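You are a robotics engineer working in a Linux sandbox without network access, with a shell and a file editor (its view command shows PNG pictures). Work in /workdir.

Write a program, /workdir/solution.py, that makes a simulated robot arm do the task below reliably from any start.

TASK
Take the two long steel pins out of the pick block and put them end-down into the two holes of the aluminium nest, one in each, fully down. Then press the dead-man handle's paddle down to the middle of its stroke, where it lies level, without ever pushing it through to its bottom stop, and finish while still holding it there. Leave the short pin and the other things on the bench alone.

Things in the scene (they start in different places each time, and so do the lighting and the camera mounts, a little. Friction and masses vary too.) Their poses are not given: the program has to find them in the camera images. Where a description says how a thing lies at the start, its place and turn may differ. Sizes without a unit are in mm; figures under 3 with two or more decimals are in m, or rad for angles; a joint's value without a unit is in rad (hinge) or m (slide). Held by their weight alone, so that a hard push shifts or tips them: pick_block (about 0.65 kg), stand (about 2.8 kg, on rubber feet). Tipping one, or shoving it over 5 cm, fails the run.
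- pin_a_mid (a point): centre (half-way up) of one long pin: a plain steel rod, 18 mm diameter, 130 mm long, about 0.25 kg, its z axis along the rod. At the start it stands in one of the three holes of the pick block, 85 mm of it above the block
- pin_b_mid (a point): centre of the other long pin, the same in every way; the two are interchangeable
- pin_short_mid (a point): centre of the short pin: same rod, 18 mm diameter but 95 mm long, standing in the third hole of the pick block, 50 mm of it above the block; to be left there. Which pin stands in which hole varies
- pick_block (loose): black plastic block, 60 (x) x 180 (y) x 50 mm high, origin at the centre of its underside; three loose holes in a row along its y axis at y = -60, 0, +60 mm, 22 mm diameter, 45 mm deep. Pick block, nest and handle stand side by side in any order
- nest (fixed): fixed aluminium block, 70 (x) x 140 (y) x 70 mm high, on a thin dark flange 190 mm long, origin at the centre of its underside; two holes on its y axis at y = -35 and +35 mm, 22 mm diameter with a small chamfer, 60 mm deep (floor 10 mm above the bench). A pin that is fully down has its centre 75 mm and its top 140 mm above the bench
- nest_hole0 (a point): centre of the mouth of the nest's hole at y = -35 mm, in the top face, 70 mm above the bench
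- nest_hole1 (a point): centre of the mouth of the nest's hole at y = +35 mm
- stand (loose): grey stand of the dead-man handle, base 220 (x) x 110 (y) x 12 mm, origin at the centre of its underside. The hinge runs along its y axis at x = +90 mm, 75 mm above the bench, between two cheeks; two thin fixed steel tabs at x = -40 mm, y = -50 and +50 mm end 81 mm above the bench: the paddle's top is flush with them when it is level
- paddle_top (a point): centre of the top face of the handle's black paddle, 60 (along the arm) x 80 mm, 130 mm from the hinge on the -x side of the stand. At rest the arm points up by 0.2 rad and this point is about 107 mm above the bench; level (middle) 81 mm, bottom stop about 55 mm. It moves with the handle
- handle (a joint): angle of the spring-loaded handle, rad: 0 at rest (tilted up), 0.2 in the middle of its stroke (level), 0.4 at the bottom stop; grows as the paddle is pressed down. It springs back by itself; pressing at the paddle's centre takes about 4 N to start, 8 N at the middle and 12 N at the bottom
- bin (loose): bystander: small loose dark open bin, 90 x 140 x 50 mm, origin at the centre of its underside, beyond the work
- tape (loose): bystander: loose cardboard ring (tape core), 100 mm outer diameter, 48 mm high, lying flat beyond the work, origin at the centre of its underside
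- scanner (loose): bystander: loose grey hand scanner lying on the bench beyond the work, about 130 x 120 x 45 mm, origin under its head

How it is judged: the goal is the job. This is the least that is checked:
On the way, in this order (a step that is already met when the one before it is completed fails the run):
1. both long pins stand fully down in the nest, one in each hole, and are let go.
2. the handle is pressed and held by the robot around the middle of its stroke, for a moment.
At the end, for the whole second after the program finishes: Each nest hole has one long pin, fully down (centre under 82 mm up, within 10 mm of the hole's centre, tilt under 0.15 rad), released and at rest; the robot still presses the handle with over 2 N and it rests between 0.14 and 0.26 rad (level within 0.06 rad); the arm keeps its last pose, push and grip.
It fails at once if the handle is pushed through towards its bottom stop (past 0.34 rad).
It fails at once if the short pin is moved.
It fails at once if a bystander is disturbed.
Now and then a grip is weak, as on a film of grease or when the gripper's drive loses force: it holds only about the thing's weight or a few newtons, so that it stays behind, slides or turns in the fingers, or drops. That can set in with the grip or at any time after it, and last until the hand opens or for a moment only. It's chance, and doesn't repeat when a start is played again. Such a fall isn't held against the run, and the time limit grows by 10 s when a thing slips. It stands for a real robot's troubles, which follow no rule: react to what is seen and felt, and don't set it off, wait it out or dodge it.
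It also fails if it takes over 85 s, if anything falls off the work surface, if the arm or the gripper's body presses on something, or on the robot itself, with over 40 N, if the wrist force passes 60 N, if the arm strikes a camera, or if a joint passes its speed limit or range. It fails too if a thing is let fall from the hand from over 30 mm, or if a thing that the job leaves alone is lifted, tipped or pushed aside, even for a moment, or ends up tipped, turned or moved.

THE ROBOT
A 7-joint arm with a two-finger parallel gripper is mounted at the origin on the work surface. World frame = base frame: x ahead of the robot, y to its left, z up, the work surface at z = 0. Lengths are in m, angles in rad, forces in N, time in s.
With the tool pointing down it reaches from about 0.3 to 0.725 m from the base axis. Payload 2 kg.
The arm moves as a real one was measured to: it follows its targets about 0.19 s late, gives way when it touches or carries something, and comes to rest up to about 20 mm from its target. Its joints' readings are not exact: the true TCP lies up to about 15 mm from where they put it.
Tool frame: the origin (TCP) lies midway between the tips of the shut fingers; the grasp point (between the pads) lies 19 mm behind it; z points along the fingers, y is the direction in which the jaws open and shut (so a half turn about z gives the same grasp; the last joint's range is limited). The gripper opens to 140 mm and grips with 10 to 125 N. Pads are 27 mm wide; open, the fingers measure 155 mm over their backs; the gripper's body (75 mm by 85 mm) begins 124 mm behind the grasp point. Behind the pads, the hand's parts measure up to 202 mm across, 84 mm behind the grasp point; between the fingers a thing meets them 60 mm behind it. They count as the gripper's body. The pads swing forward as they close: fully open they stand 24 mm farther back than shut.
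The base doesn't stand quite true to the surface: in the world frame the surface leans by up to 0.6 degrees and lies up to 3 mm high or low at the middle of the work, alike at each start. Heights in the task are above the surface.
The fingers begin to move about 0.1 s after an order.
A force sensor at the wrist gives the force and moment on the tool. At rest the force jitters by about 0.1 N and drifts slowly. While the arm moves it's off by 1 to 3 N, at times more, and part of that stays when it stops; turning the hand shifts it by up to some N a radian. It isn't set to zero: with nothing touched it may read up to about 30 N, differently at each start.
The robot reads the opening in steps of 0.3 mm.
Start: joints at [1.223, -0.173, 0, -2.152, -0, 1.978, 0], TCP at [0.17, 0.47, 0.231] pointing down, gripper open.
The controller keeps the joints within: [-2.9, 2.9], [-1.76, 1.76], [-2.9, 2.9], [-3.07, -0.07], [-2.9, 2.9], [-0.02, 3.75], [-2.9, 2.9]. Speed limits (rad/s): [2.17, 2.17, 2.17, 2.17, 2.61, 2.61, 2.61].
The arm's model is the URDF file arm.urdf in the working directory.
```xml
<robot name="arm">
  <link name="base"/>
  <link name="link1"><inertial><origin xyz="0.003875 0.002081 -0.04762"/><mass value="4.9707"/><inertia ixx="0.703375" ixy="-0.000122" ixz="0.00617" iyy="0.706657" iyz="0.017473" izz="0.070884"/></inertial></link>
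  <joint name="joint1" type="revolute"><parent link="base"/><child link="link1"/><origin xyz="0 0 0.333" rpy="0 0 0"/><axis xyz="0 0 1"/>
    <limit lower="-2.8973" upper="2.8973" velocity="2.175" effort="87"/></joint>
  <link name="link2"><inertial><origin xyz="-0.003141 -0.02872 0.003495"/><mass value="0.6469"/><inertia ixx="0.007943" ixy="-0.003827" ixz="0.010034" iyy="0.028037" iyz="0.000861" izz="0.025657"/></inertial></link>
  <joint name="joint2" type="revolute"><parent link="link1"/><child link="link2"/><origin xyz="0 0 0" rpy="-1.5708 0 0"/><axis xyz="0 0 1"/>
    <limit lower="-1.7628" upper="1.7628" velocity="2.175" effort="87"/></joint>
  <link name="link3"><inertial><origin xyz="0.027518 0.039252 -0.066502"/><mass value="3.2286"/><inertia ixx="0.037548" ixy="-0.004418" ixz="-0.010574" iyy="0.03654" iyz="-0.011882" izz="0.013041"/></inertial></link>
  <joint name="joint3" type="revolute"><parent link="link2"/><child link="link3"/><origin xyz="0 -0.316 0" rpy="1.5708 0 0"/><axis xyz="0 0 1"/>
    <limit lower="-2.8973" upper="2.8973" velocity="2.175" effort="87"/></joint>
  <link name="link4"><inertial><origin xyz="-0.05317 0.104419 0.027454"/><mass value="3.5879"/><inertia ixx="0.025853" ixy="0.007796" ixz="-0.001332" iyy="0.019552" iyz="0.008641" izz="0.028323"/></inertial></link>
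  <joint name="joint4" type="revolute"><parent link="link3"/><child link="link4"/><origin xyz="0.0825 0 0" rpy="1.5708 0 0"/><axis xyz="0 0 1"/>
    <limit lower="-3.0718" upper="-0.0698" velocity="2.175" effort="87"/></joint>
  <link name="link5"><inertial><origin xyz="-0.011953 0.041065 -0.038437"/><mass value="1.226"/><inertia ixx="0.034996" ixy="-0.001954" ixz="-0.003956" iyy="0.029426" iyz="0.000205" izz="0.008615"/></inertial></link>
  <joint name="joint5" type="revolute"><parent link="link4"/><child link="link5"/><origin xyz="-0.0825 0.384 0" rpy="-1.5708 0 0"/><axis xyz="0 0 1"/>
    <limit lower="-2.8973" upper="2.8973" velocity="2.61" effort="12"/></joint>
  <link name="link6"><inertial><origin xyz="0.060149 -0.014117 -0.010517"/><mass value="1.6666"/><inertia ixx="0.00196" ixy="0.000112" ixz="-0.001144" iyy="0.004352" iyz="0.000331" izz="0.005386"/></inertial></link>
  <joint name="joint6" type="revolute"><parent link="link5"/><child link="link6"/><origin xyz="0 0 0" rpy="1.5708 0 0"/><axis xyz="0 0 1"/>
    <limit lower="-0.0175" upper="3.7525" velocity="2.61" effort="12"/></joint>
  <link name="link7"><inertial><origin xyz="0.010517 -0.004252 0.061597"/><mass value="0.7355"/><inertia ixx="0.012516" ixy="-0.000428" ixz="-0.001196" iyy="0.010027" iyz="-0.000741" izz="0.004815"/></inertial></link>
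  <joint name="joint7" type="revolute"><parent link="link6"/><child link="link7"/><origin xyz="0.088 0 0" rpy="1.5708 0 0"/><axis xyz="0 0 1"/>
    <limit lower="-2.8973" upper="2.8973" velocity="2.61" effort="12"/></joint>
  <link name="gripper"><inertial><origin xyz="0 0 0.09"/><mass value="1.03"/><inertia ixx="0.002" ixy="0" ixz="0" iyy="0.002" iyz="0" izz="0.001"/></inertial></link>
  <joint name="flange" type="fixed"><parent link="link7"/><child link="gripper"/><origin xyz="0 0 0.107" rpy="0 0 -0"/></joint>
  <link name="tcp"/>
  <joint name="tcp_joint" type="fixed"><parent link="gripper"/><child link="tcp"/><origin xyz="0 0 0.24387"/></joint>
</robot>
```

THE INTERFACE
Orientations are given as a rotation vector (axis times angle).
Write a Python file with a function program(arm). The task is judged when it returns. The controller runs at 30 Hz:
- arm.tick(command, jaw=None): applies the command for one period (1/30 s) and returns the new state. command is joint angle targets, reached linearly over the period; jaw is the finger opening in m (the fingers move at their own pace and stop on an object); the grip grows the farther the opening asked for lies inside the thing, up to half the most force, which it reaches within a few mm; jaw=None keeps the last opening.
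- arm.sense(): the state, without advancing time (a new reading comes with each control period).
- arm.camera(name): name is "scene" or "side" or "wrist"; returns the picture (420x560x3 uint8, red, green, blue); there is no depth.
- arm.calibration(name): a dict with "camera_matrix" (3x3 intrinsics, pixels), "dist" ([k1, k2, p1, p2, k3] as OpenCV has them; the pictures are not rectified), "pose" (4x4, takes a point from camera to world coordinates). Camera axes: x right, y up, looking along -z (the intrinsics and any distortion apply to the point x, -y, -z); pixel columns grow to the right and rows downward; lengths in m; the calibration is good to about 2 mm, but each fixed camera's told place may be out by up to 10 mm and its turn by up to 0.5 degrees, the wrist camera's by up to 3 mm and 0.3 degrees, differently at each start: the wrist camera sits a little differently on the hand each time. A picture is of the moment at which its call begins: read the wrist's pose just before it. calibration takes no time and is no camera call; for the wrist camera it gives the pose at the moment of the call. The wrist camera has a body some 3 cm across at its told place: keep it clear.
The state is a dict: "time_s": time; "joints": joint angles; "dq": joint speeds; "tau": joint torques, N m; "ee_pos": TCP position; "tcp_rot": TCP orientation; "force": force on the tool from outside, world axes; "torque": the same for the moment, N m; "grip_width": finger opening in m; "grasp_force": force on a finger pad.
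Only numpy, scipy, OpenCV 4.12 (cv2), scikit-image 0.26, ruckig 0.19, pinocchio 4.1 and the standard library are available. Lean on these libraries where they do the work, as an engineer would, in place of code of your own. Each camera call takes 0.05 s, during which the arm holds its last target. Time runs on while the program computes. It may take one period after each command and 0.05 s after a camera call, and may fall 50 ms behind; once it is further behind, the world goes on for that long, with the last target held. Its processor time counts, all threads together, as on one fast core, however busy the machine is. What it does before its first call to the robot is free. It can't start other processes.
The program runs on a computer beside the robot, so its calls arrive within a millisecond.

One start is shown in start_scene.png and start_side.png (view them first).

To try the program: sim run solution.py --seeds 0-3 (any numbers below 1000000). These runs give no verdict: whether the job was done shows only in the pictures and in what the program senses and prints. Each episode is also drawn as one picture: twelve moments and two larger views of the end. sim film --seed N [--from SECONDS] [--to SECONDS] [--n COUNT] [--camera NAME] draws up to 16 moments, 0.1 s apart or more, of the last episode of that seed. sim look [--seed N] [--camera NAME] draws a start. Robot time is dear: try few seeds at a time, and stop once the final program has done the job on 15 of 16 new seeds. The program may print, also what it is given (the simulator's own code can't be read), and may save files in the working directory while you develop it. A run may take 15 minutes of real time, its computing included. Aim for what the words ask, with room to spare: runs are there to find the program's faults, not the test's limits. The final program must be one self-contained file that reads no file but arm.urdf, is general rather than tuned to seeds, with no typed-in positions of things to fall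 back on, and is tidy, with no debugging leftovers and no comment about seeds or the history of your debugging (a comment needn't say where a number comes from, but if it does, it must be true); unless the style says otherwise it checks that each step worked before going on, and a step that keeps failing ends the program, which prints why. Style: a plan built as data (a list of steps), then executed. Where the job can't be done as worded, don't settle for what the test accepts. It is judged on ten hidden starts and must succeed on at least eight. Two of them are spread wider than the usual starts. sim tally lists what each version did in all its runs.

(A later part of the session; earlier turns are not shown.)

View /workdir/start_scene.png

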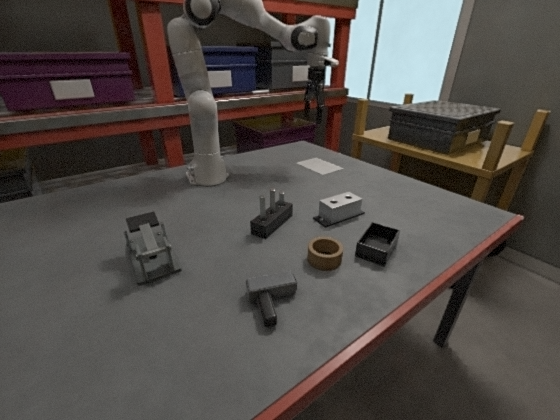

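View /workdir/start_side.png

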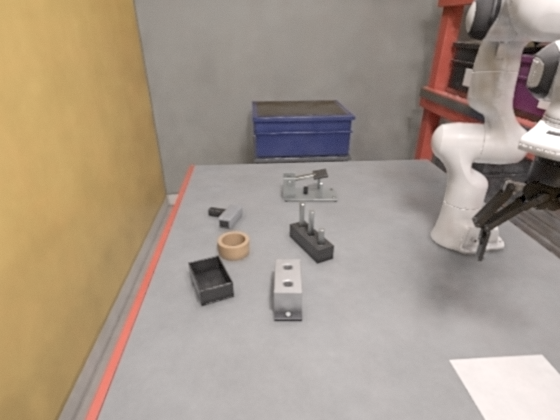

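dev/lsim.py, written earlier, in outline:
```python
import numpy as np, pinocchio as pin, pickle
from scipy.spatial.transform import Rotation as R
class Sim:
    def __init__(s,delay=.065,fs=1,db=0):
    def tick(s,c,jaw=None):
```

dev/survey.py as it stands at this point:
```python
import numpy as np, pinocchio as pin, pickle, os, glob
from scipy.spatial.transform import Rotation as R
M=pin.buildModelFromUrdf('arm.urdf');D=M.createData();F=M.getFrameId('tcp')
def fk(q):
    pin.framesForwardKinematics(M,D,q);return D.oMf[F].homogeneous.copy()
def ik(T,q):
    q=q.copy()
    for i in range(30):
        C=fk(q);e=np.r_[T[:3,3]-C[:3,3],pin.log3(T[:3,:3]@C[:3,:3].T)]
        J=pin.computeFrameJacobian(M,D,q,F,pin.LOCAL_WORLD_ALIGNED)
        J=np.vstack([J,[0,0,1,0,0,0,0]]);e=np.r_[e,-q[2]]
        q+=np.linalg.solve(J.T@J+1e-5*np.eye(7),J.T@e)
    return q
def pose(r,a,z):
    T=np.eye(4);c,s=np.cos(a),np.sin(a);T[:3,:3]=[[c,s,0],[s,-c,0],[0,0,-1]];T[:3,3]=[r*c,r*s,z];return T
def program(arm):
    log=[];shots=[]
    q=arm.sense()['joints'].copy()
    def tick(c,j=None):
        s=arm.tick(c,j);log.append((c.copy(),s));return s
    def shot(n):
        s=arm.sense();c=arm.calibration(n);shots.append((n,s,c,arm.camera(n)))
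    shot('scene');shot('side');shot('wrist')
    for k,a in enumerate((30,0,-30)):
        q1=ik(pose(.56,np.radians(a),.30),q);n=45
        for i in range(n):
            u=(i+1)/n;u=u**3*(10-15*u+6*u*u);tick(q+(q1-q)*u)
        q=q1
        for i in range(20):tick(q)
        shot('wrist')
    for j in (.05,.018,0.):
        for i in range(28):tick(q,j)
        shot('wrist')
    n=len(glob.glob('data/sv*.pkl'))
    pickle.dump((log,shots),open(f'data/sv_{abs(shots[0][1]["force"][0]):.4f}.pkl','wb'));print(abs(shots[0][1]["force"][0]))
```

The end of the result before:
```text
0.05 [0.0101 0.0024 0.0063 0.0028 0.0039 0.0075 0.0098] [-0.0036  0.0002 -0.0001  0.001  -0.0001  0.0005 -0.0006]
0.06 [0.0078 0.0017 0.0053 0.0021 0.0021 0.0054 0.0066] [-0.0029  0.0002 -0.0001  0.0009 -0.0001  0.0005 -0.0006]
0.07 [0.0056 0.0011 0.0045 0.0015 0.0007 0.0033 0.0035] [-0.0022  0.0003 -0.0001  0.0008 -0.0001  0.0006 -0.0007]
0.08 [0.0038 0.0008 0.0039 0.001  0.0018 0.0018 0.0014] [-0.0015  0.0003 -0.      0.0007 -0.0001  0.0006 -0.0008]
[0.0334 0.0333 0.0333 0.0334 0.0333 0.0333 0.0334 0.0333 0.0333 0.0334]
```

```bash
cd /workdir; cat > dev/tune.py <<'E'
import sys;sys.path.insert(0,'dev')
from lsim import *
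from survey import ik,pose,fk
np.set_printoptions(precision=2,suppress=True,linewidth=200)
DT=1/30
class Servo:
    def __init__(s,arm,P):
        s.arm=arm;s.P=P;s.st=arm.sense();q=s.st['joints'];s.h=[q.copy()]*5;s.I=np.zeros(7);s.sg=np.zeros(7)
    def step(s,qr):
        P=s.P;s.h=s.h[1:]+[qr];h=s.h
        v=(h[-1]-h[-2])/DT;a=(h[-1]-2*h[-2]+h[-3])/DT**2;v=v+a*DT/2
        q=s.st['joints'];e=(.6*h[-4]+.4*h[-5])-q
        ev=(h[-4]-h[-5])/DT-s.st['dq']
        J=pin.computeFrameJacobian(M,D,q,G,pin.LOCAL_WORLD_ALIGNED);K=J.T@(KX[:,None]*J)+np.diag(KQ);B=J.T@(BX[:,None]*J)+np.diag(BQ)
        Mm=pin.crba(M,D,q);Mm=np.triu(Mm)+np.triu(Mm,1).T
        ep=e+P['td']*ev
        sg=np.clip(v/P['v0']+ep/P['eps'],-1,1)
        s.sg+=P['al']*(sg-s.sg)
        s.I+=P['ki']*DT*(K@np.clip(e,-P['ec'],P['ec']))
        tau=B@v+Mm@a+BIAS+P['fc']*FR*s.sg+s.I
        s.st=s.arm.tick(qr+np.linalg.solve(K,tau)+P['kp']*e)
def test(P,verbose=False):
  out=[]
  for fs,db,w in ((1,0,0),(.9,np.array([.1,-.3,.2,.15,.05,-.05,.03]),2.5),(1.12,-np.array([.1,-.3,.2,.15,.05,-.05,.03]),0)):
    sim=Sim(.08,fs,db);sv=Servo(sim,P);q=sim.q.copy();T=fk(q);sim.ext=lambda p:np.array([0,0,-w])
    Rz=lambda T,a:T@pin.SE3(pin.exp3(np.array([0,0,a])),np.zeros(3)).homogeneous
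    tr=lambda T,d:pin.SE3(np.eye(3),np.array(d)).homogeneous@T
    T1=Rz(pose(.55,.2,.17),1.2);T2=tr(T1,[.004,-.003,0]);T3=tr(T2,[0,0,-.08]);T4=tr(T3,[0,0,.12]);T5=Rz(pose(.6,-.4,.16),-1.4);T6=tr(T5,[-.002,.002,-.07])
    row=[]
    for Tn,dur in ((T1,2),(T2,.4),(T3,1.2),(T4,1),(T5,2.2),(T6,1.5)):
        n=int(dur*30);w3=pin.log3(T[:3,:3].T@Tn[:3,:3]);tk=[];ref=[T[:3,3]]*4
        for i in range(n+30):
            u=min(1,(i+1)/n);u=u**3*(10-15*u+6*u*u);X=np.eye(4);X[:3,:3]=T[:3,:3]@pin.exp3(w3*u);X[:3,3]=T[:3,3]+u*(Tn[:3,3]-T[:3,3])
            if i<n:q=ik(X,q)
            sv.step(q);ref.append(X[:3,3]);tk.append(np.linalg.norm(sv.st['ee_pos']-.6*ref[-3]-.4*ref[-4])*1e3)
        row.append([max(tk),tk[n+8],tk[n+15],max(tk[n+20:])]);T=Tn
    out.append(row)
  out=np.array(out)
  if verbose:print(out.reshape(3,-1))
  return out
if __name__=='__main__':
  from multiprocessing import Pool
  rng=np.random.default_rng(0)
  Ps=[dict(td=rng.uniform(0,.15),v0=10**rng.uniform(-2.6,-1.5),eps=10**rng.uniform(-3.3,-2.2),al=rng.uniform(.4,1),ki=rng.uniform(.5,5),ec=10**rng.uniform(-2.7,-1.8),fc=rng.uniform(.6,1),kp=rng.uniform(0,.6)) for i in range(120)]
  O=Pool(4).map(test,Ps)
  sc=[o[:,:,1:].mean()+.1*o[:,:,0].mean() for o in O]
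  for i in np.argsort(sc)[:8]:print(round(sc[i],2),{k:round(v,4) for k,v in Ps[i].items()},O[i].mean((0,1)))
  test(Ps[np.argmin(sc)],True)
E
time OMP_NUM_THREADS=1 python dev/tune.py
```

```text
0.67 {'td': 0.1425, 'v0': 0.0027, 'eps': 0.0006, 'al': 0.4167, 'ki': 3.4968, 'ec': 0.0031, 'fc': 0.8306, 'kp': 0.4772} [2.53 0.49 0.4  0.36]
0.68 {'td': 0.0474, 'v0': 0.0065, 'eps': 0.0018, 'al': 0.6835, 'ki': 4.2011, 'ec': 0.0029, 'fc': 0.9406, 'kp': 0.5334} [2.53 0.47 0.42 0.41]
0.69 {'td': 0.0915, 'v0': 0.0026, 'eps': 0.0007, 'al': 0.4967, 'ki': 2.0915, 'ec': 0.002, 'fc': 0.972, 'kp': 0.1437} [2.2  0.58 0.43 0.4 ]
0.69 {'td': 0.0966, 'v0': 0.0043, 'eps': 0.0007, 'al': 0.4753, 'ki': 4.5908, 'ec': 0.0046, 'fc': 0.9281, 'kp': 0.5372} [2.51 0.48 0.5  0.33]
0.7 {'td': 0.0719, 'v0': 0.0101, 'eps': 0.0011, 'al': 0.6739, 'ki': 0.7057, 'ec': 0.0107, 'fc': 0.963, 'kp': 0.4516} [1.83 0.57 0.5  0.48]
0.73 {'td': 0.1322, 'v0': 0.0092, 'eps': 0.0012, 'al': 0.997, 'ki': 1.9217, 'ec': 0.0029, 'fc': 0.952, 'kp': 0.4874} [1.94 0.6  0.52 0.48]
0.76 {'td': 0.0448, 'v0': 0.0138, 'eps': 0.0008, 'al': 0.9653, 'ki': 2.143, 'ec': 0.0025, 'fc': 0.8516, 'kp': 0.5563} [1.95 0.65 0.58 0.46]
0.77 {'td': 0.1136, 'v0': 0.0214, 'eps': 0.0007, 'al': 0.8486, 'ki': 2.6142, 'ec': 0.0039, 'fc': 0.8937, 'kp': 0.5071} [2.88 0.58 0.47 0.4 ]
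[[2.3  1.13 0.46 0.25 1.09 0.68 0.57 0.55 2.92 0.25 0.54 0.39 4.05 0.04 0.11 0.36 2.97 0.11 0.09 0.27 0.84 0.23 0.23 0.23]
 [4.18 0.65 0.36 0.32 0.66 0.64 0.63 0.51 1.92 0.39 0.34 0.34 3.55 0.36 0.54 0.57 2.75 0.12 0.11 0.15 0.92 0.27 0.26 0.26]
 [2.51 1.24 0.47 0.27 1.13 1.11 0.75 0.67 3.47 0.77 1.08 0.57 4.6  0.35 0.2  0.25 3.84 0.15 0.14 0.22 1.59 0.26 0.19 0.23]]

real	2m29.189s
user	8m57.582s
sys	0m0.094s
```

```bash
cd /workdir; python -c "
import cv2,numpy as np,pickle
rows=[]
for s in range(6):
    log,sh=pickle.load(open(f'data/sv{s}.pkl','rb'))
    im=sh[2][3][...,::-1];im2=sh[7][3][...,::-1]
    f=lambda a:cv2.resize(a,None,fx=5,fy=5,interpolation=cv2.INTER_CUBIC)
    rows.append(np.hstack([f(im[215:265,125:175]),f(im[215:265,385:435]),f(im2[205:255,245:315])]))
cv2.imwrite('a.png',np.hstack([np.vstack(rows[:3]),np.vstack(rows[3:])]))
L=lambda s,i:pickle.load(open(f'data/sv{s}.pkl','rb'))[1][i][3][...,::-1]
f=lambda a:cv2.resize(a,None,fx=3,fy=3,interpolation=cv2.INTER_CUBIC)
cv2.imwrite('b.png',np.vstack([np.hstack([f(L(3,3)[40:260,240:440]),f(L(0,4)[130:350,140:340]),f(L(3,4)[20:240,220:420])]),np.hstack([f(L(2,5)[70:290,110:310]),f(L(4,4)[130:350,230:430]),f(L(2,4)[70:290,350:550])])]))
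"
```

View /workdir/a.png

View /workdir/b.png

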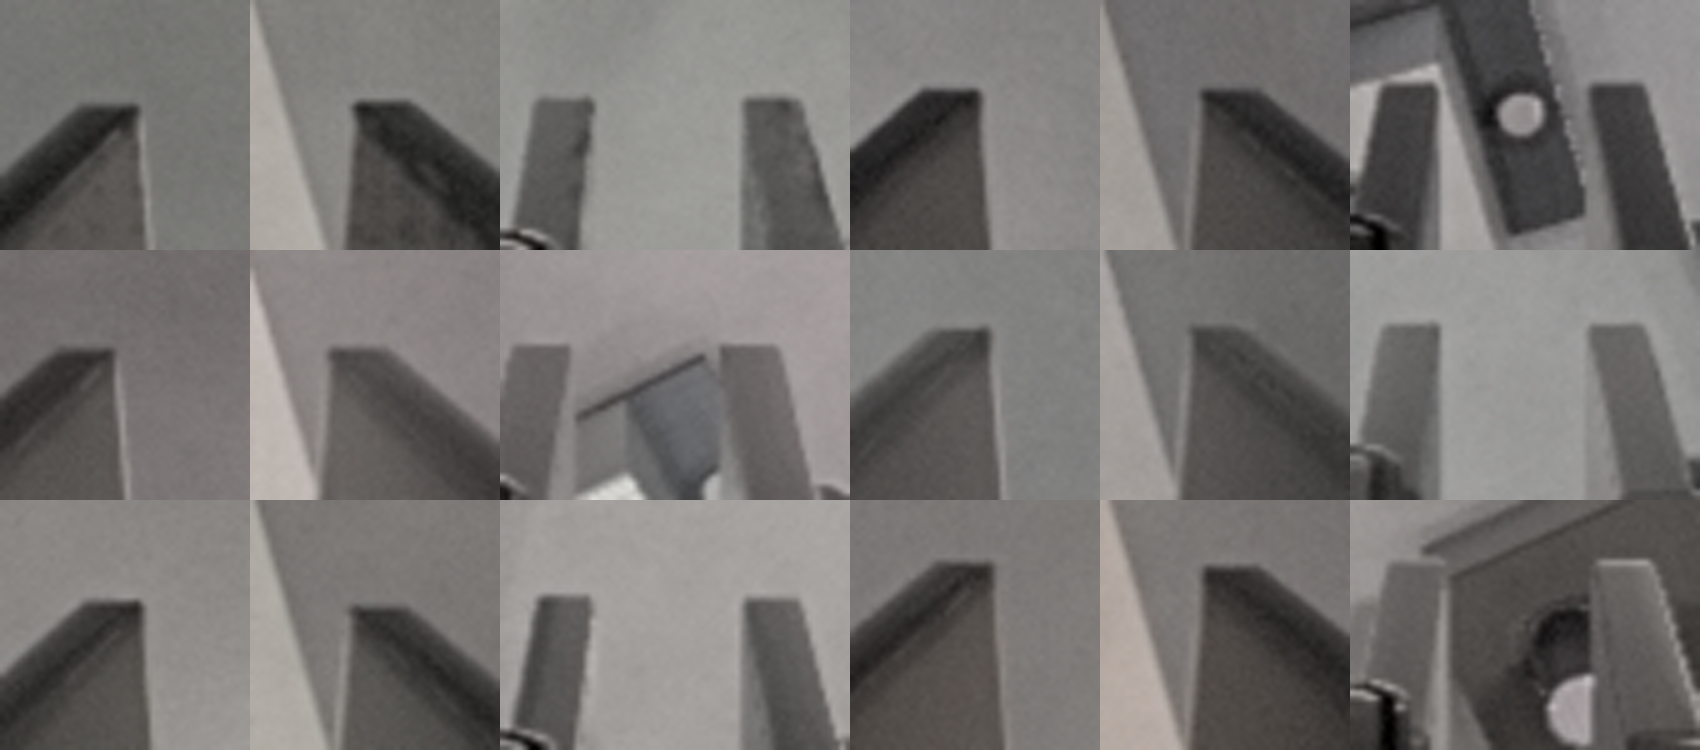

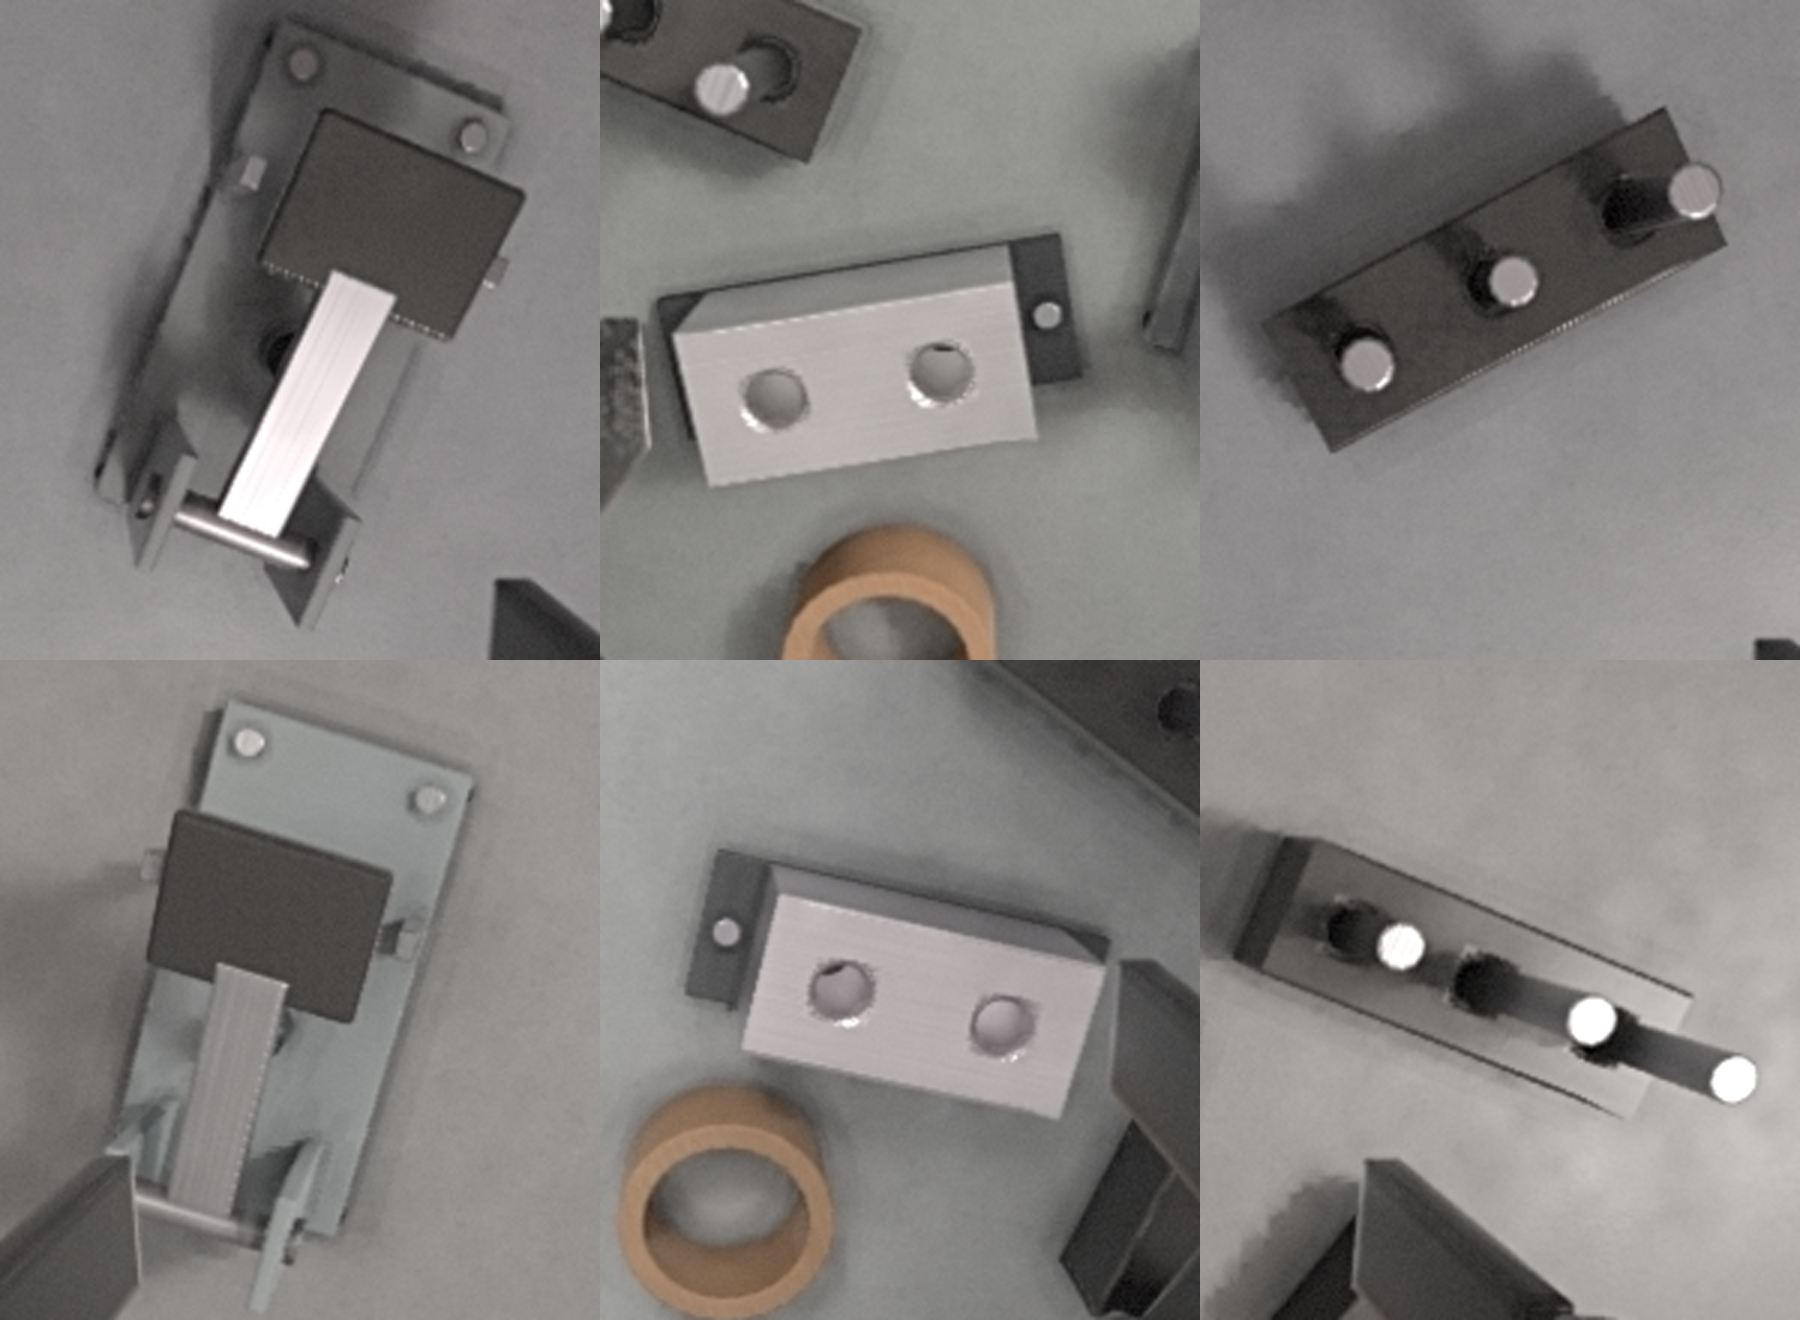

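```bash
cd /workdir; cat > dev/vis.py <<'E'
import cv2
import numpy as np
from scipy.ndimage import map_coordinates
from scipy.optimize import least_squares
from scipy.spatial.transform import Rotation

def frame(position=(0, 0, 0), rotvec=(0, 0, 0)):
    T = np.eye(4)
    T[:3, :3] = cv2.Rodrigues(np.asarray(rotvec, float))[0]
    T[:3, 3] = position
    return T

def apply(T, points):
    return np.asarray(points) @ T[:3, :3].T + T[:3, 3]

def upright(p):
    return frame(p[:3], (0, 0, p[3]))

def segment(a, b, step=0.005):
    a, b = np.array(a, float), np.array(b, float)
    n = max(2, round(np.linalg.norm(b - a) / step))
    u = (np.arange(n)[:, None] + 0.5) / n
    return np.hstack([a + u * (b - a), np.tile((b - a) / np.linalg.norm(b - a), (n, 1))])

def rectangle(lx, ly, z, step=0.005):
    c = [(lx / 2, ly / 2, z), (-lx / 2, ly / 2, z), (-lx / 2, -ly / 2, z), (lx / 2, -ly / 2, z)]
    return np.vstack([segment(c[i - 1], c[i], step) for i in range(4)])

def circle(x, y, z, r, n=20):
    a = np.arange(n) * 2 * np.pi / n
    return np.c_[x + r * np.cos(a), y + r * np.sin(a), np.full(n, z), -np.sin(a), np.cos(a), np.zeros(n)]

def moved(T, edges):
    return np.hstack([apply(T, edges[:, :3]), edges[:, 3:] @ T[:3, :3].T])

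class Shape:
    def __init__(self, edges, boxes=(), symmetric=True):
        self.edges, self.boxes, self.symmetric = np.vstack(edges), boxes, symmetric
    def seen_from(self, eye):
        p = self.edges[:, :3]
        seen = np.ones(len(p), bool)
        for low, high in self.boxes:
            t = (np.array([low, high])[:, None] - p) / (eye - p + 1e-12)
            seen &= np.maximum(t.min(0).max(1), 0.003) >= t.max(0).min(1)
        return self.edges[seen]

LEVER = frame((0.09, 0, 0.075), (0, 0.2, 0))
NEST = Shape([rectangle(0.07, 0.14, 0.07), circle(0, -0.035, 0.07, 0.012), circle(0, 0.035, 0.07, 0.012),
              segment((-0.035, -0.095, 0.006), (0.035, -0.095, 0.006)), segment((-0.035, 0.095, 0.006), (0.035, 0.095, 0.006))],
             [((-0.035, -0.07, 0), (0.035, 0.07, 0.07))])
BLOCK = Shape([rectangle(0.06, 0.18, 0.05), rectangle(0.06, 0.18, 0, 0.01)], [((-0.03, -0.09, 0), (0.03, 0.09, 0.05))])
STAND = Shape([moved(LEVER @ frame((-0.13, 0, 0)), rectangle(0.06, 0.08, 0.006, 0.003)), rectangle(0.22, 0.11, 0.012, 0.012),
               *[moved(LEVER, segment((-0.1, y, 0.006), (-0.01, y, 0.006))) for y in (-0.012, 0.012)]],
              [((-0.066, -0.04, 0.095), (-0.007, 0.04, 0.1))], symmetric=False)

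OPEN_HAND = [(0,420),(0,285),(50,262),(90,258),(130,224),(164,224),(166,285),(138,328),(200,380),(365,380),(422,332),(393,285),(395,224),(430,224),(475,272),(560,282),(560,420)]
class View:
    def __init__(self, image, calibration, mount=None, outline=OPEN_HAND):
        self.raw=image
        self.image = cv2.GaussianBlur(image.astype(np.float32), (0, 0), 0.6)
        self.K, self.dist = calibration["camera_matrix"], np.asarray(calibration["dist"], float)
        self.pose = calibration["pose"] @ np.diag([1.0, -1, -1, 1])
        self.free = np.zeros(image.shape[:2], np.uint8)
        self.free[3:-3, 3:-3] = 1
        if outline: cv2.fillPoly(self.free, [np.array(outline)], 0)
    def project(self, points):
        c = (np.asarray(points) - self.pose[:3, 3]) @ self.pose[:3, :3]
        xy = np.clip(c[..., :2] / np.maximum(c[..., 2:], 1e-3), -1.5, 1.5)
        xy = xy * (1 + self.dist[0] * (xy ** 2).sum(-1, keepdims=True))
        return xy * np.diag(self.K)[:2] + self.K[:2, 2]
    def sample(self, array, pixels):
        pixels = pixels.astype(np.float32)
        return cv2.remap(array, pixels[..., 0], pixels[..., 1], cv2.INTER_LINEAR)
    def match(self, edges, reach, sign=0):
        p = self.project(edges[:, :3])
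        t = self.project(edges[:, :3] + 1e-4 * edges[:, 3:]) - p
        normal = np.c_[-t[:, 1], t[:, 0]] / np.linalg.norm(t, axis=1, keepdims=True)
        s = np.arange(-reach - 1, reach + 1.01, 0.5)
        pixels = p[:, None] + s[:, None] * normal[:, None]
        free = self.sample(self.free, pixels).all(1)
        profile = self.sample(self.image, pixels)
        step = profile[:, 2:] - profile[:, :-2]
        strength = np.maximum(sign * step.mean(2), 0) if sign else np.sqrt((step ** 2).mean(2))
        inner = strength[:, 1:-1]
        peaks = inner * ((inner >= strength[:, :-2]) & (inner >= strength[:, 2:]))
        k = (np.sqrt(peaks) * np.exp(-0.5 * (s[2:-2] / reach) ** 2)).argmax(1)
        rows = np.arange(len(k))
        a, b, c = strength[rows, k], strength[rows, k + 1], strength[rows, k + 2]
        offset = s[k + 2] + 0.25 * (a - c) / np.minimum(a - 2 * b + c, -1e-6)
        weight = np.clip((peaks[rows, k] - 2) / 6, 0, 1) * free
        return p + np.clip(offset, -reach, reach)[:, None] * normal, normal, weight, free

def fit(views, shape, place, start, spread, reaches=(8, 5, 3, 2), sign=0):
    start, spread = np.array(start, float), np.array(spread, float)
    x = start.copy()
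    for reach in reaches:
        T = place(x)
        matches = []
        for view in views:
            edges = shape.seen_from(apply(np.linalg.inv(T), view.pose[:3, 3]))
            found, normal, weight, free = view.match(moved(T, edges), reach, sign)
            matches.append((view, edges[free, :3], found[free], normal[free], weight[free]))
        weight = np.concatenate([m[4] for m in matches])
        if len(weight) < 8:
            return start, 0.0
        def misfit(x):
            T = place(x)
            return np.concatenate([((v.project(apply(T, p)) - f) * n).sum(1) for v, p, f, n, _ in matches])
        for _ in range(5):
            r = misfit(x)
            J = np.array([(misfit(x + 1e-3 * d) - r) * 1e3 for d in np.diag(spread)]).T
            w = weight / (1 + (r / (0.25 * reach)) ** 2)
            x = x - spread * np.linalg.solve(J.T @ (w[:, None] * J) + np.eye(len(x)), J.T @ (w * r) + (x - start) / spread)
    return x, float(np.mean(weight * (np.abs(misfit(x)) < 1.0)))

CELL = 0.003
GRID = np.stack(np.meshgrid(np.arange(0.15, 0.92, CELL), np.arange(-0.68, 0.68, CELL)), -1)

def edge_field(views, z):
    points = np.dstack([GRID, np.full(GRID.shape[:2], z)])
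    total, count = 0, 0
    for view in views:
        pixels = view.project(points)
        plan = view.sample(cv2.GaussianBlur(view.image.mean(2), (0, 0), 0.8), pixels)
        free = cv2.erode(view.sample(view.free, pixels), np.ones((3, 3)))
        g = cv2.Sobel(plan, -1, 1, 0) + 1j * cv2.Sobel(plan, -1, 0, 1)
        total = total + free * g ** 2 / (np.abs(g) ** 2 + 40 ** 2)
        count = count + free
    field = total / np.maximum(count, 1.0)
    return [cv2.GaussianBlur(part.astype(np.float32), (0, 0), 0.7) for part in (field.real, field.imag)]

def candidates(views, shape, count=6):
    levels = np.round(shape.edges[:, 2] / 0.012)
    fields = {k: edge_field(views, shape.edges[levels == k, 2].mean()) for k in set(levels)}
    m = 45
    h, w = np.array(GRID.shape[:2]) - 2 * m
    best, best_yaw = np.zeros((h, w), np.float32), np.zeros((h, w))
    for yaw in np.arange(0, np.pi if shape.symmetric else 2 * np.pi, 0.08):
        score = np.zeros((h, w), np.float32)
        for e, level in zip(moved(upright((0, 0, 0, yaw)), shape.edges)[::2], levels[::2]):
            i, j = m + round(e[1] / CELL), m + round(e[0] / CELL)
            angle = 2 * np.arctan2(e[4], e[3])
            for part, gain in zip(fields[level], (-np.cos(angle), -np.sin(angle))):
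                cv2.scaleAdd(part[i:i + h, j:j + w], gain, score, score)
        best_yaw[score > best] = yaw
        best = np.maximum(best, score)
    found = []
    for _ in range(count):
        i, j = np.unravel_index(best.argmax(), best.shape)
        found.append((np.r_[GRID[i + m, j + m], 0, best_yaw[i, j]], best[i,j]/len(levels)*2))
        cv2.circle(best, (int(j), int(i)), 7, 0, -1)
    return found
E
cat > dev/t1.py <<'E'
import sys;sys.path.insert(0,'dev')
from vis import *
import pickle,time
np.set_printoptions(precision=4,suppress=True,linewidth=200)
def draw(im,v,shape,T,col=(0,255,0),k=1):
    e=shape.seen_from(apply(np.linalg.inv(T),v.pose[:3,3]))
    for p in v.project(apply(T,e[:,:3])): cv2.circle(im,tuple(int(x) for x in (p+.5)*k),1 if k>1 else 0,col,-1)
if __name__=='__main__':
  rows=[]
  for s in range(6):
    log,sh=pickle.load(open(f'data/sv{s}.pkl','rb'))
    V=[View(x[3],x[2]) for x in sh[3:6]];ims=[v.raw[...,::-1].copy() for v in V]
    for nm,S in (('nest',NEST),('block',BLOCK),('stand',STAND)):
        t=time.time();C=candidates(V,S);t1=time.time()
        R=[fit(V,S,upright,c,(.01,.01,.01,.1)) for c,_ in C]
        print(s,nm,np.array([c[1] for c in C]),np.array([r[1] for r in R]),R[0][0],round(t1-t,2),round(time.time()-t1,2))
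        for v,im in zip(V,ims):
            x,q=fit([v],S,upright,R[0][0],(.01,.01,.01,.1));draw(im,v,S,upright(x));print('      ',(x-R[0][0])*1e3,round(q,2))
    rows.append(np.hstack(ims))
  cv2.imwrite('a.png',np.vstack(rows[:3]));cv2.imwrite('b.png',np.vstack(rows[3:]))
E
OMP_NUM_THREADS=1 python dev/t1.py
```

```text
0 nest [0.4947 0.2582 0.2405 0.2178 0.2143 0.2133] [0.403  0.2808 0.2917 0.4187 0.3405 0.2162] [ 0.6632 -0.0638 -0.0067  0.1464] 0.18 0.1
       [-4.5606  8.0682 20.9703 -2.6073] 0.94
       [-2.0549 -1.3289  9.7408 20.1786] 0.72
       [-5.4245 -0.9393  0.3532 29.3154] 0.88
0 block [0.4705 0.3671 0.365  0.2817 0.2757 0.2613] [0.4653 0.4345 0.4247 0.3828 0.3625 0.2195] [ 0.5029 -0.1585  0.0009  2.7101] 0.17 0.09
       [ 6.9978  3.9945 -1.6096  9.4507] 0.76
       [ 2.1295  4.5231 10.1419 16.7637] 0.81
       [-2.5233 -1.0895  2.9644 17.8484] 0.85
0 stand [0.411  0.2278 0.2125 0.1849 0.1831 0.1822] [0.4543 0.3337 0.2558 0.1992 0.2272 0.1674] [ 0.5679  0.1499 -0.0086  6.0159] 0.37 0.1
       [-1.58    2.4443 10.4828 -5.2035] 0.73
       [-1.7378 -3.2945  8.2793 11.5987] 0.77
       [-0.4767 -5.3001 -3.3873  0.2161] 0.98
1 nest [0.5962 0.3006 0.2498 0.2447 0.2326 0.2318] [0.7451 0.4771 0.3596 0.2969 0.4466 0.3268] [ 0.5875 -0.4034  0.0057  3.0814] 0.17 0.08
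       [0. 0. 0. 0.] 0.0
       [ -0.5093  12.7087  16.7644 -20.2465] 0.97
       [-2.1534  0.6249  5.5523 -1.5837] 0.77
1 block [0.3241 0.2971 0.2859 0.2679 0.2361 0.224 ] [0.3284 0.4302 0.3776 0.4507 0.3647 0.4334] [ 0.5862 -0.3985  0.004  -0.0048] 0.15 0.08
       [0. 0. 0. 0.] 0.0
       [ 0.5987 -1.13   -0.438  17.9479] 0.35
       [ 0.66   -1.9345 -5.7721  7.9151] 0.31
1 stand [0.3022 0.2842 0.263  0.2549 0.2271 0.2164] [0.5138 0.3729 0.3397 0.3104 0.2415 0.3687] [ 0.6052  0.2266 -0.0128  5.8154] 0.35 0.08
       [-2.1718  0.0568 14.3153  3.2598] 0.71
       [-2.374  -5.5961  8.3962  5.0835] 0.64
       [0. 0. 0. 0.] 0.0
2 nest [0.5854 0.2974 0.2959 0.295  0.2551 0.2513] [0.4751 0.3576 0.2509 0.2485 0.3607 0.2622] [ 0.586  -0.0009 -0.0021  2.8192] 0.16 0.09
       [-0.7555  4.4339  4.9703 -0.0359] 0.83
       [-1.8956 -0.8087  7.3831  5.5204] 0.75
       [-2.4502 -1.6794 -6.9752  9.0271] 0.86
2 block [0.4294 0.3837 0.3749 0.3573 0.3474 0.3409] [0.7328 0.5299 0.6611 0.387  0.5943 0.3814] [ 0.5618  0.2107 -0.0001  2.7718] 0.15 0.08
       [ 0.6133  5.5917  4.1254 -5.6066] 0.72
       [-0.1488 -0.6901  2.0805  0.2818] 0.91
       [0. 0. 0. 0.] 0.0
2 stand [0.4538 0.3016 0.2629 0.2345 0.216  0.2147] [0.7559 0.4334 0.3467 0.4295 0.2653 0.2667] [ 0.4387 -0.3641  0.0049  5.4507] 0.34 0.08
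       [0. 0. 0. 0.] 0.0
       [ 5.4584  2.1258  1.061  -9.2397] 0.95
       [-0.0179  0.0892  0.3304  0.3699] 0.84
3 nest [0.5759 0.2888 0.2751 0.2454 0.2411 0.2373] [0.6477 0.3719 0.5702 0.3869 0.2092 0.3383] [ 0.5355 -0.3979 -0.0037  2.9068] 0.15 0.08
       [0. 0. 0. 0.] 0.0
       [  0.4064  12.021   23.1073 -19.2231] 1.0
       [ 0.2412 -0.5817 -1.204   1.7748] 0.68
3 block [0.4021 0.317  0.3034 0.2924 0.2787 0.2763] [0.4488 0.2742 0.4273 0.4249 0.3972 0.4757] [ 0.4857  0.0488 -0.017   0.4942] 0.15 0.08
       [  0.1607   6.0383  25.2357 -10.2241] 0.96
       [-1.4779 -0.2724 19.9892 -6.9837] 0.8
       [-3.7976  0.6812  6.5932  9.1525] 0.71
3 stand [0.4611 0.2855 0.2763 0.2451 0.2446 0.2398] [0.5912 0.3244 0.4735 0.2177 0.4307 0.501 ] [ 0.4061  0.334  -0.0045  0.1539] 0.34 0.08
       [ 0.1336 -0.0681  0.3834 -0.0917] 0.72
       [ -4.293    1.2525 -17.1089  14.2494] 0.74
       [0. 0. 0. 0.] 0.0
4 nest [0.5428 0.2606 0.2589 0.25   0.2014 0.1951] [0.4078 0.3867 0.292  0.3572 0.2797 0.3301] [ 0.6462  0.0759 -0.0001  2.9225] 0.15 0.09
       [ -1.3748   6.4643  10.0127 -15.5445] 0.87
       [-2.0218 -0.9132  4.2265 -8.9846] 0.83
       [-14.4197 -16.3395  18.9411  -5.711 ] 0.83
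4 block [0.3524 0.3126 0.2731 0.2689 0.2645 0.2633] [0.6308 0.258  0.5363 0.4813 0.3478 0.284 ] [ 0.5232  0.1832 -0.0017  2.5194] 0.15 0.08
       [ 1.9447  6.3117  6.4664 -1.2533] 0.79
       [ 0.0807  0.0809 -0.1009 -0.7441] 0.82
       [-3.7201 -5.2925 -3.3338 -9.9338] 0.65
4 stand [0.4468 0.2543 0.2099 0.1987 0.1951 0.1946] [0.6189 0.2645 0.1553 0.332  0.2765 0.2929] [ 0.5569 -0.2008 -0.0009  6.2116] 0.32 0.09
       [0. 0. 0. 0.] 0.0
       [  0.0014   4.0631   7.3513 -16.2642] 0.56
       [-5.5382  0.2245  3.4166  4.8459] 0.61
5 nest [0.6217 0.3135 0.3072 0.2538 0.2493 0.2468] [0.6911 0.3899 0.3597 0.2853 0.3357 0.3626] [ 0.5612  0.224  -0.0035  2.8167] 0.15 0.08
       [-1.2976  2.073   9.1149 -1.1105] 0.84
       [-0.8061 -0.6691  0.421  -3.3198] 0.68
       [0. 0. 0. 0.] 0.0
5 block [0.3626 0.3559 0.3403 0.3282 0.3011 0.284 ] [0.5361 0.4898 0.4364 0.4731 0.3949 0.4144] [ 0.5669 -0.2463 -0.0044  3.0481] 0.15 0.08
       [0. 0. 0. 0.] 0.0
       [-1.8086  6.0332 16.032  -1.3609] 0.83
       [-4.6857  2.1615 12.3657  5.1396] 0.86
5 stand [0.3942 0.2488 0.2351 0.2251 0.2243 0.2242] [0.5775 0.2742 0.2263 0.3392 0.2433 0.2489] [ 0.6022 -0.0413 -0.0043  0.1238] 0.34 0.09
       [  6.4875  -9.94   -21.6249 -17.3726] 0.66
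       [ -1.2345   1.2616   9.1872 -12.5686] 0.73
       [-0.234  -0.5226  1.2777  9.8514] 0.69
/workdir/dev/vis.py:77: RuntimeWarning: invalid value encountered in divide
  normal = np.c_[-t[:, 1], t[:, 0]] / np.linalg.norm(t, axis=1, keepdims=True)
```

```bash
cd /workdir; cat > dev/t2.py <<'E'
import sys;sys.path.insert(0,'dev')
from t1 import *
from survey import fk
def finger(w,back):
    E=[]
    for sg in (1,-1):
        y=sg*w/2;e=[segment((-.0135,y+sg*.001,-back),(-.0135,y+sg*.006,-back),.0005),segment((-.0135,y+sg*.0075,-back-.003),(-.0135,y+sg*.0075,-back-.03),.002)]
        if w>.03:e.append(segment((-.011,y,-back),(.011,y,-back),.001))
        E+=e
    return Shape(E)
rows=[]
for s in range(6):
    log,sh=pickle.load(open(f'data/sv{s}.pkl','rb'))
    for i,back in ((2,.024),(3,.024),(4,.024),(6,.002),(7,0.0),(8,0)):
        n,st,c,im=sh[i];v=View(im,c,outline=None);H=frame(st['ee_pos'],st['tcp_rot']);S=finger(st['grip_width'],back)
        x,q=fit([v],S,lambda x:H@frame(x[:3],(0,0,x[3])),np.zeros(4),(.003,.003,.003,.005),(10,7,4,2,2))
        print(s,i,x*1e3,round(q,2))
        if i==2:
            k=3;big=cv2.resize(im[...,::-1],None,fx=k,fy=k,interpolation=cv2.INTER_CUBIC);draw(big,v,S,H@frame(x[:3],(0,0,x[3])),k=k);rows.append(big[660:900,270:1400])
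cv2.imwrite('a.png',np.vstack(rows))
E
python dev/t2.py
```

View /workdir/a.png

```text
0 2 [ 1.2814  0.3988 -3.5796 -2.882 ] 0.78
0 3 [ 0.934   0.5079 -3.0963  1.8848] 0.79
0 4 [ 1.3383  0.371  -0.7748 -0.3519] 1.0
0 6 [ 1.1896  0.3822 -1.9376  0.5052] 0.91
0 7 [ 2.1914  0.4612  1.8823 -0.4973] 1.0
0 8 [1.9357 0.5046 1.0951 0.3636] 1.0
1 2 [ 0.7901  3.167  -3.1711 -0.9281] 0.78
1 3 [ 1.19    3.2868 -2.9525  4.906 ] 0.84
1 4 [ 0.4613  2.978  -3.2207 -1.481 ] 0.82
1 6 [ 0.9185  3.0712 -1.1912 -0.0173] 0.88
1 7 [ 1.4379  3.3055  0.8553 -0.0398] 1.0
1 8 [ 0.9117  3.1095 -0.9059 -0.0698] 0.88
2 2 [ 1.7254  0.3288 -2.2329  4.0076] 0.78
2 3 [ 1.425   0.0631 -0.4733  3.4191] 0.8
2 4 [ 1.7321  0.8464 -0.6995 -1.0273] 0.87
2 6 [1.6458 0.2662 0.2132 3.6936] 0.83
2 7 [2.7485 0.4137 4.2064 1.9716] 1.0
2 8 [2.1841 0.4932 2.2629 0.6459] 1.0
3 2 [-0.5204  1.0176 -4.0066  0.2108] 0.78
3 3 [-0.5127  1.0668 -3.2785 -0.1346] 0.75
3 4 [-0.494   1.1398 -3.7246 -0.4774] 0.75
3 6 [-0.4483  1.0498 -1.4371 -1.7573] 0.91
3 7 [0.6861 1.1664 3.2818 0.1961] 1.0
3 8 [-0.2658  1.307   2.3837  0.1355] 0.92
4 2 [-0.4901  0.9826 -0.7037  4.0754] 0.78
4 3 [-1.9688  1.1736  0.0955  3.3414] 0.76
4 4 [-1.3969  1.0223 -0.7667  1.6227] 0.83
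4 6 [-1.224   1.0463  0.1311 -0.0465] 1.0
4 7 [-0.4977  0.9701  3.3489  0.1931] 1.0
4 8 [-0.7672  0.9975  2.4009  0.0536] 1.0
5 2 [-2.6113  0.2589 -1.6046  2.7808] 0.78
5 3 [-2.5862  0.3173 -1.1234  2.6995] 0.78
5 4 [-2.1642  0.3744 -1.2705  7.8886] 0.78
5 6 [-2.9344  0.2553  1.6128 -3.7791] 0.88
5 7 [-2.7068  0.0451  2.3721 -0.8442] 0.91
5 8 [-3.7413  0.3612 -0.7515  0.3208] 0.94
```

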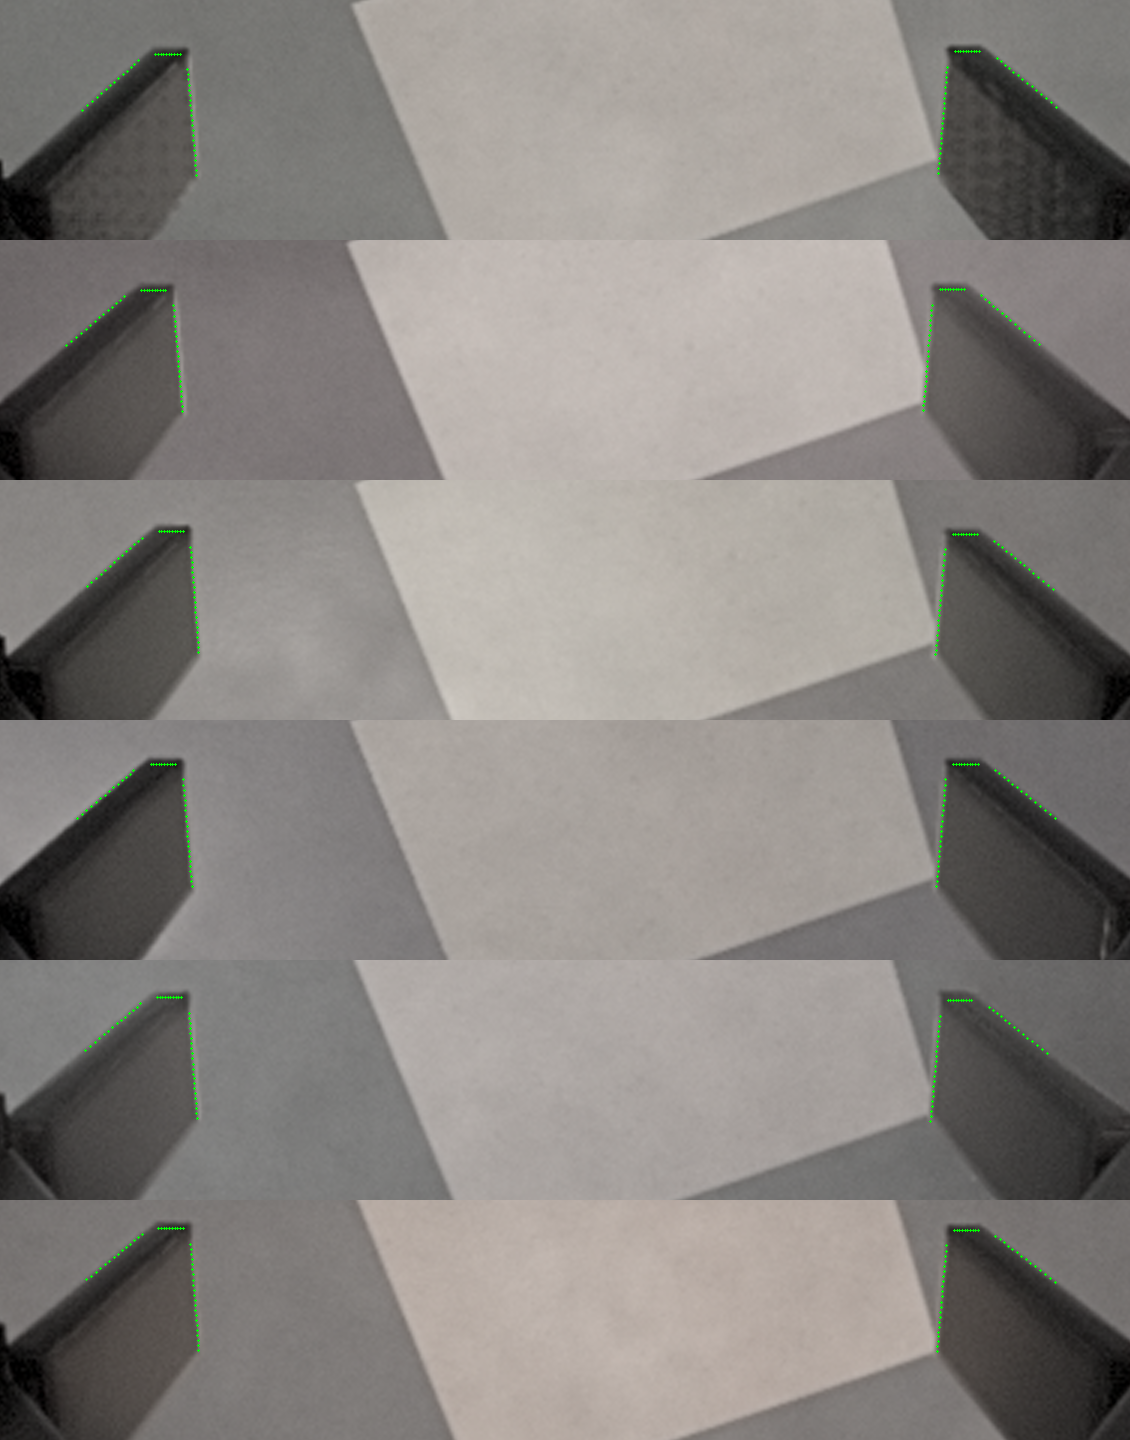

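```bash
cd /workdir; cat > dev/t3.py <<'E'
import sys;sys.path.insert(0,'dev')
from t1 import *
from survey import fk
def finger(w,back):
    E=[]
    for sg in (1,-1):
        y=sg*w/2;E+=[segment((-.0135,y+sg*.001,-back),(-.0135,y+sg*.0055,-back),.0003),segment((-.011,y,-back),(.011,y,-back),.001)]
    return Shape(E)
DATA=[]
for s in range(6):
    log,sh=pickle.load(open(f'data/sv{s}.pkl','rb'))
    for i in (2,3,4,5):
        n,st,c,im=sh[i];v=View(im,c,outline=None);H=frame(st['ee_pos'],st['tcp_rot']);S=finger(st['grip_width'],.024)
        x,q=fit([v],S,lambda x:H@frame(x[:3],(0,0,x[3])),np.zeros(4),(.003,.003,.003,.005),(10,7,4,2,2))
        print(s,i,x*1e3,round(q,2))
    V=[View(x[3],x[2]) for x in sh[3:6]];obs=[];P=[]
    for k,S in enumerate((NEST,STAND,BLOCK)):
        C=candidates(V,S);c=C[0][0]
        if k==2:c=[c[0] for c in C if min(np.linalg.norm(c[0][:2]-p[:2]) for p in P)>.1][0]
        P.append(c)
        for v,shh in zip(V,sh[3:6]):
            x,q=fit([v],S,upright,c,(.01,.01,.01,.1))
            if q<.5:continue
            e=S.seen_from(apply(np.linalg.inv(upright(x)),v.pose[:3,3]));f,n,w,fr=v.match(moved(upright(x),e),2);ok=w>.5
            if ok.sum()>40:obs.append((k,v,shh[1]['joints'],np.linalg.inv(fk(shh[1]['joints']))@v.pose,e[ok,:3],f[ok],n[ok]))
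    DATA.append((obs,np.array(P)))
def res(d,x,intr):
    obs,P=d;r=[]
    for k,v,q,X,e,f,n in obs:
        K0,d0=v.K.copy(),v.dist.copy();v.K=K0.copy();v.K[[0,1],[0,1]]*=1+intr[0];v.K[:2,2]+=intr[2:4]*100;v.dist=d0+intr[1]
        v.pose=fk(q+x[:7])@X@frame(x[7:10],x[10:13]);T=frame((.55,0,x[13]),(x[14],x[15],0))@frame((-.55,0,0))@upright(P[k]+np.insert(x[16+3*k:19+3*k],2,0))
        r.append(((v.project(apply(T,e))-f)*n).sum(1));v.K,v.dist=K0,d0
    return np.concatenate(r)
sig=np.r_[[.008]*7,[.002]*3,[.003]*3,.002,.006,.006,[.05]*9]
for d in DATA:
    r=least_squares(lambda x:np.r_[res(d,x*sig,np.zeros(4)),x],np.zeros(25),loss='soft_l1',f_scale=.7);print((r.x*sig)[:16]*1e3,res(d,r.x*sig,np.zeros(4)).std())
E
OMP_NUM_THREADS=1 python dev/t3.py 2>/dev/null
```

```text
0 2 [ 0.1648  0.4215 -3.6636 -2.9411] 1.0
0 3 [ 0.2888  0.497  -3.2052 -2.7539] 1.0
0 4 [ 1.0745  0.3718 -0.9448 -1.3925] 0.99
0 5 [ 0.093   0.3624 -3.5111 -7.059 ] 1.0
1 2 [-0.2608  3.1475 -3.3106 -0.7133] 1.0
1 3 [ 0.1777  3.3002 -3.0171 -2.7189] 1.0
1 4 [-0.3055  3.0114 -3.3418 -7.534 ] 1.0
1 5 [ 0.0378  3.1382 -3.0801 -0.9351] 1.0
2 2 [ 0.7279  0.276  -2.3807  5.714 ] 1.0
2 3 [ 1.1495  0.0667 -0.6413  4.2578] 0.93
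2 4 [ 1.1707  0.8254 -0.804   4.4525] 0.97
2 5 [ 0.7845  0.557  -2.1079  5.2379] 1.0
3 2 [-1.5147  1.0216 -4.1113  0.5638] 1.0
3 3 [-1.3453  1.1165 -3.4835  0.2828] 0.97
3 4 [-1.4709  1.1145 -3.9443  0.0733] 1.0
3 5 [-0.9162  0.5855 -2.5707 -1.7864] 0.92
4 2 [-1.8814  0.988  -0.7509 -1.3461] 1.0
4 3 [-2.0624  1.1484  0.0232  2.4493] 1.0
4 4 [-1.9861  1.0063 -0.882  -4.2212] 1.0
4 5 [-1.7251  0.8404 -0.6048 -1.3611] 1.0
5 2 [-3.6258  0.2327 -1.7051  3.1187] 1.0
5 3 [-3.5186  0.3054 -1.1846  2.8532] 1.0
5 4 [-3.5192  0.3558 -1.2743  2.2668] 1.0
5 5 [-3.2636  0.3621 -1.1455  3.7815] 1.0
[ -0.6787   0.5422   0.2235  -7.197   11.6444  -9.6911  -1.8318  -0.3318  -0.8715  -0.2565   0.4765   1.0144   0.0161  -0.1405 -11.5931  12.6299] 0.727537551403644
[ -0.6065  -1.9211  -0.6725  -7.1937  15.5677  -2.6359  -5.7056  -0.5929  -5.9446  -0.0072  -0.0583   1.3023  -0.2388   0.2769 -11.4445  -5.8318] 0.7885611793657245
[-0.4519 -2.1854 -0.3547 -7.1808  7.9587 -7.6859 -2.9392 -0.3687 -2.3322 -0.3336  0.2843  0.9838 -0.1193 -0.0513  0.1618 10.3417] 0.6746219441059296
[-0.9035 -4.8791 -1.0362 -3.1571 11.9587 -0.1791 -4.0955 -0.5215 -7.6451  0.0523 -0.3709  1.1737 -0.1591  0.424  -6.7995 11.2742] 0.687706085540824
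[ 0.418  -1.9097  0.4322 -5.9954 11.7936 -0.6629 -1.1659 -0.0957 -9.1604  0.2167 -0.2931  0.8897  0.0349  0.5264 -5.1346 -4.0997] 0.7345168731572242
[ -1.4025   0.4192  -1.1207  -4.1201   7.5227  -7.4868  -4.0495  -0.5619  -0.4812  -0.3251   0.5023   1.063   -0.1697  -0.1817  -5.3454 -12.4543] 1.072139426128431
```

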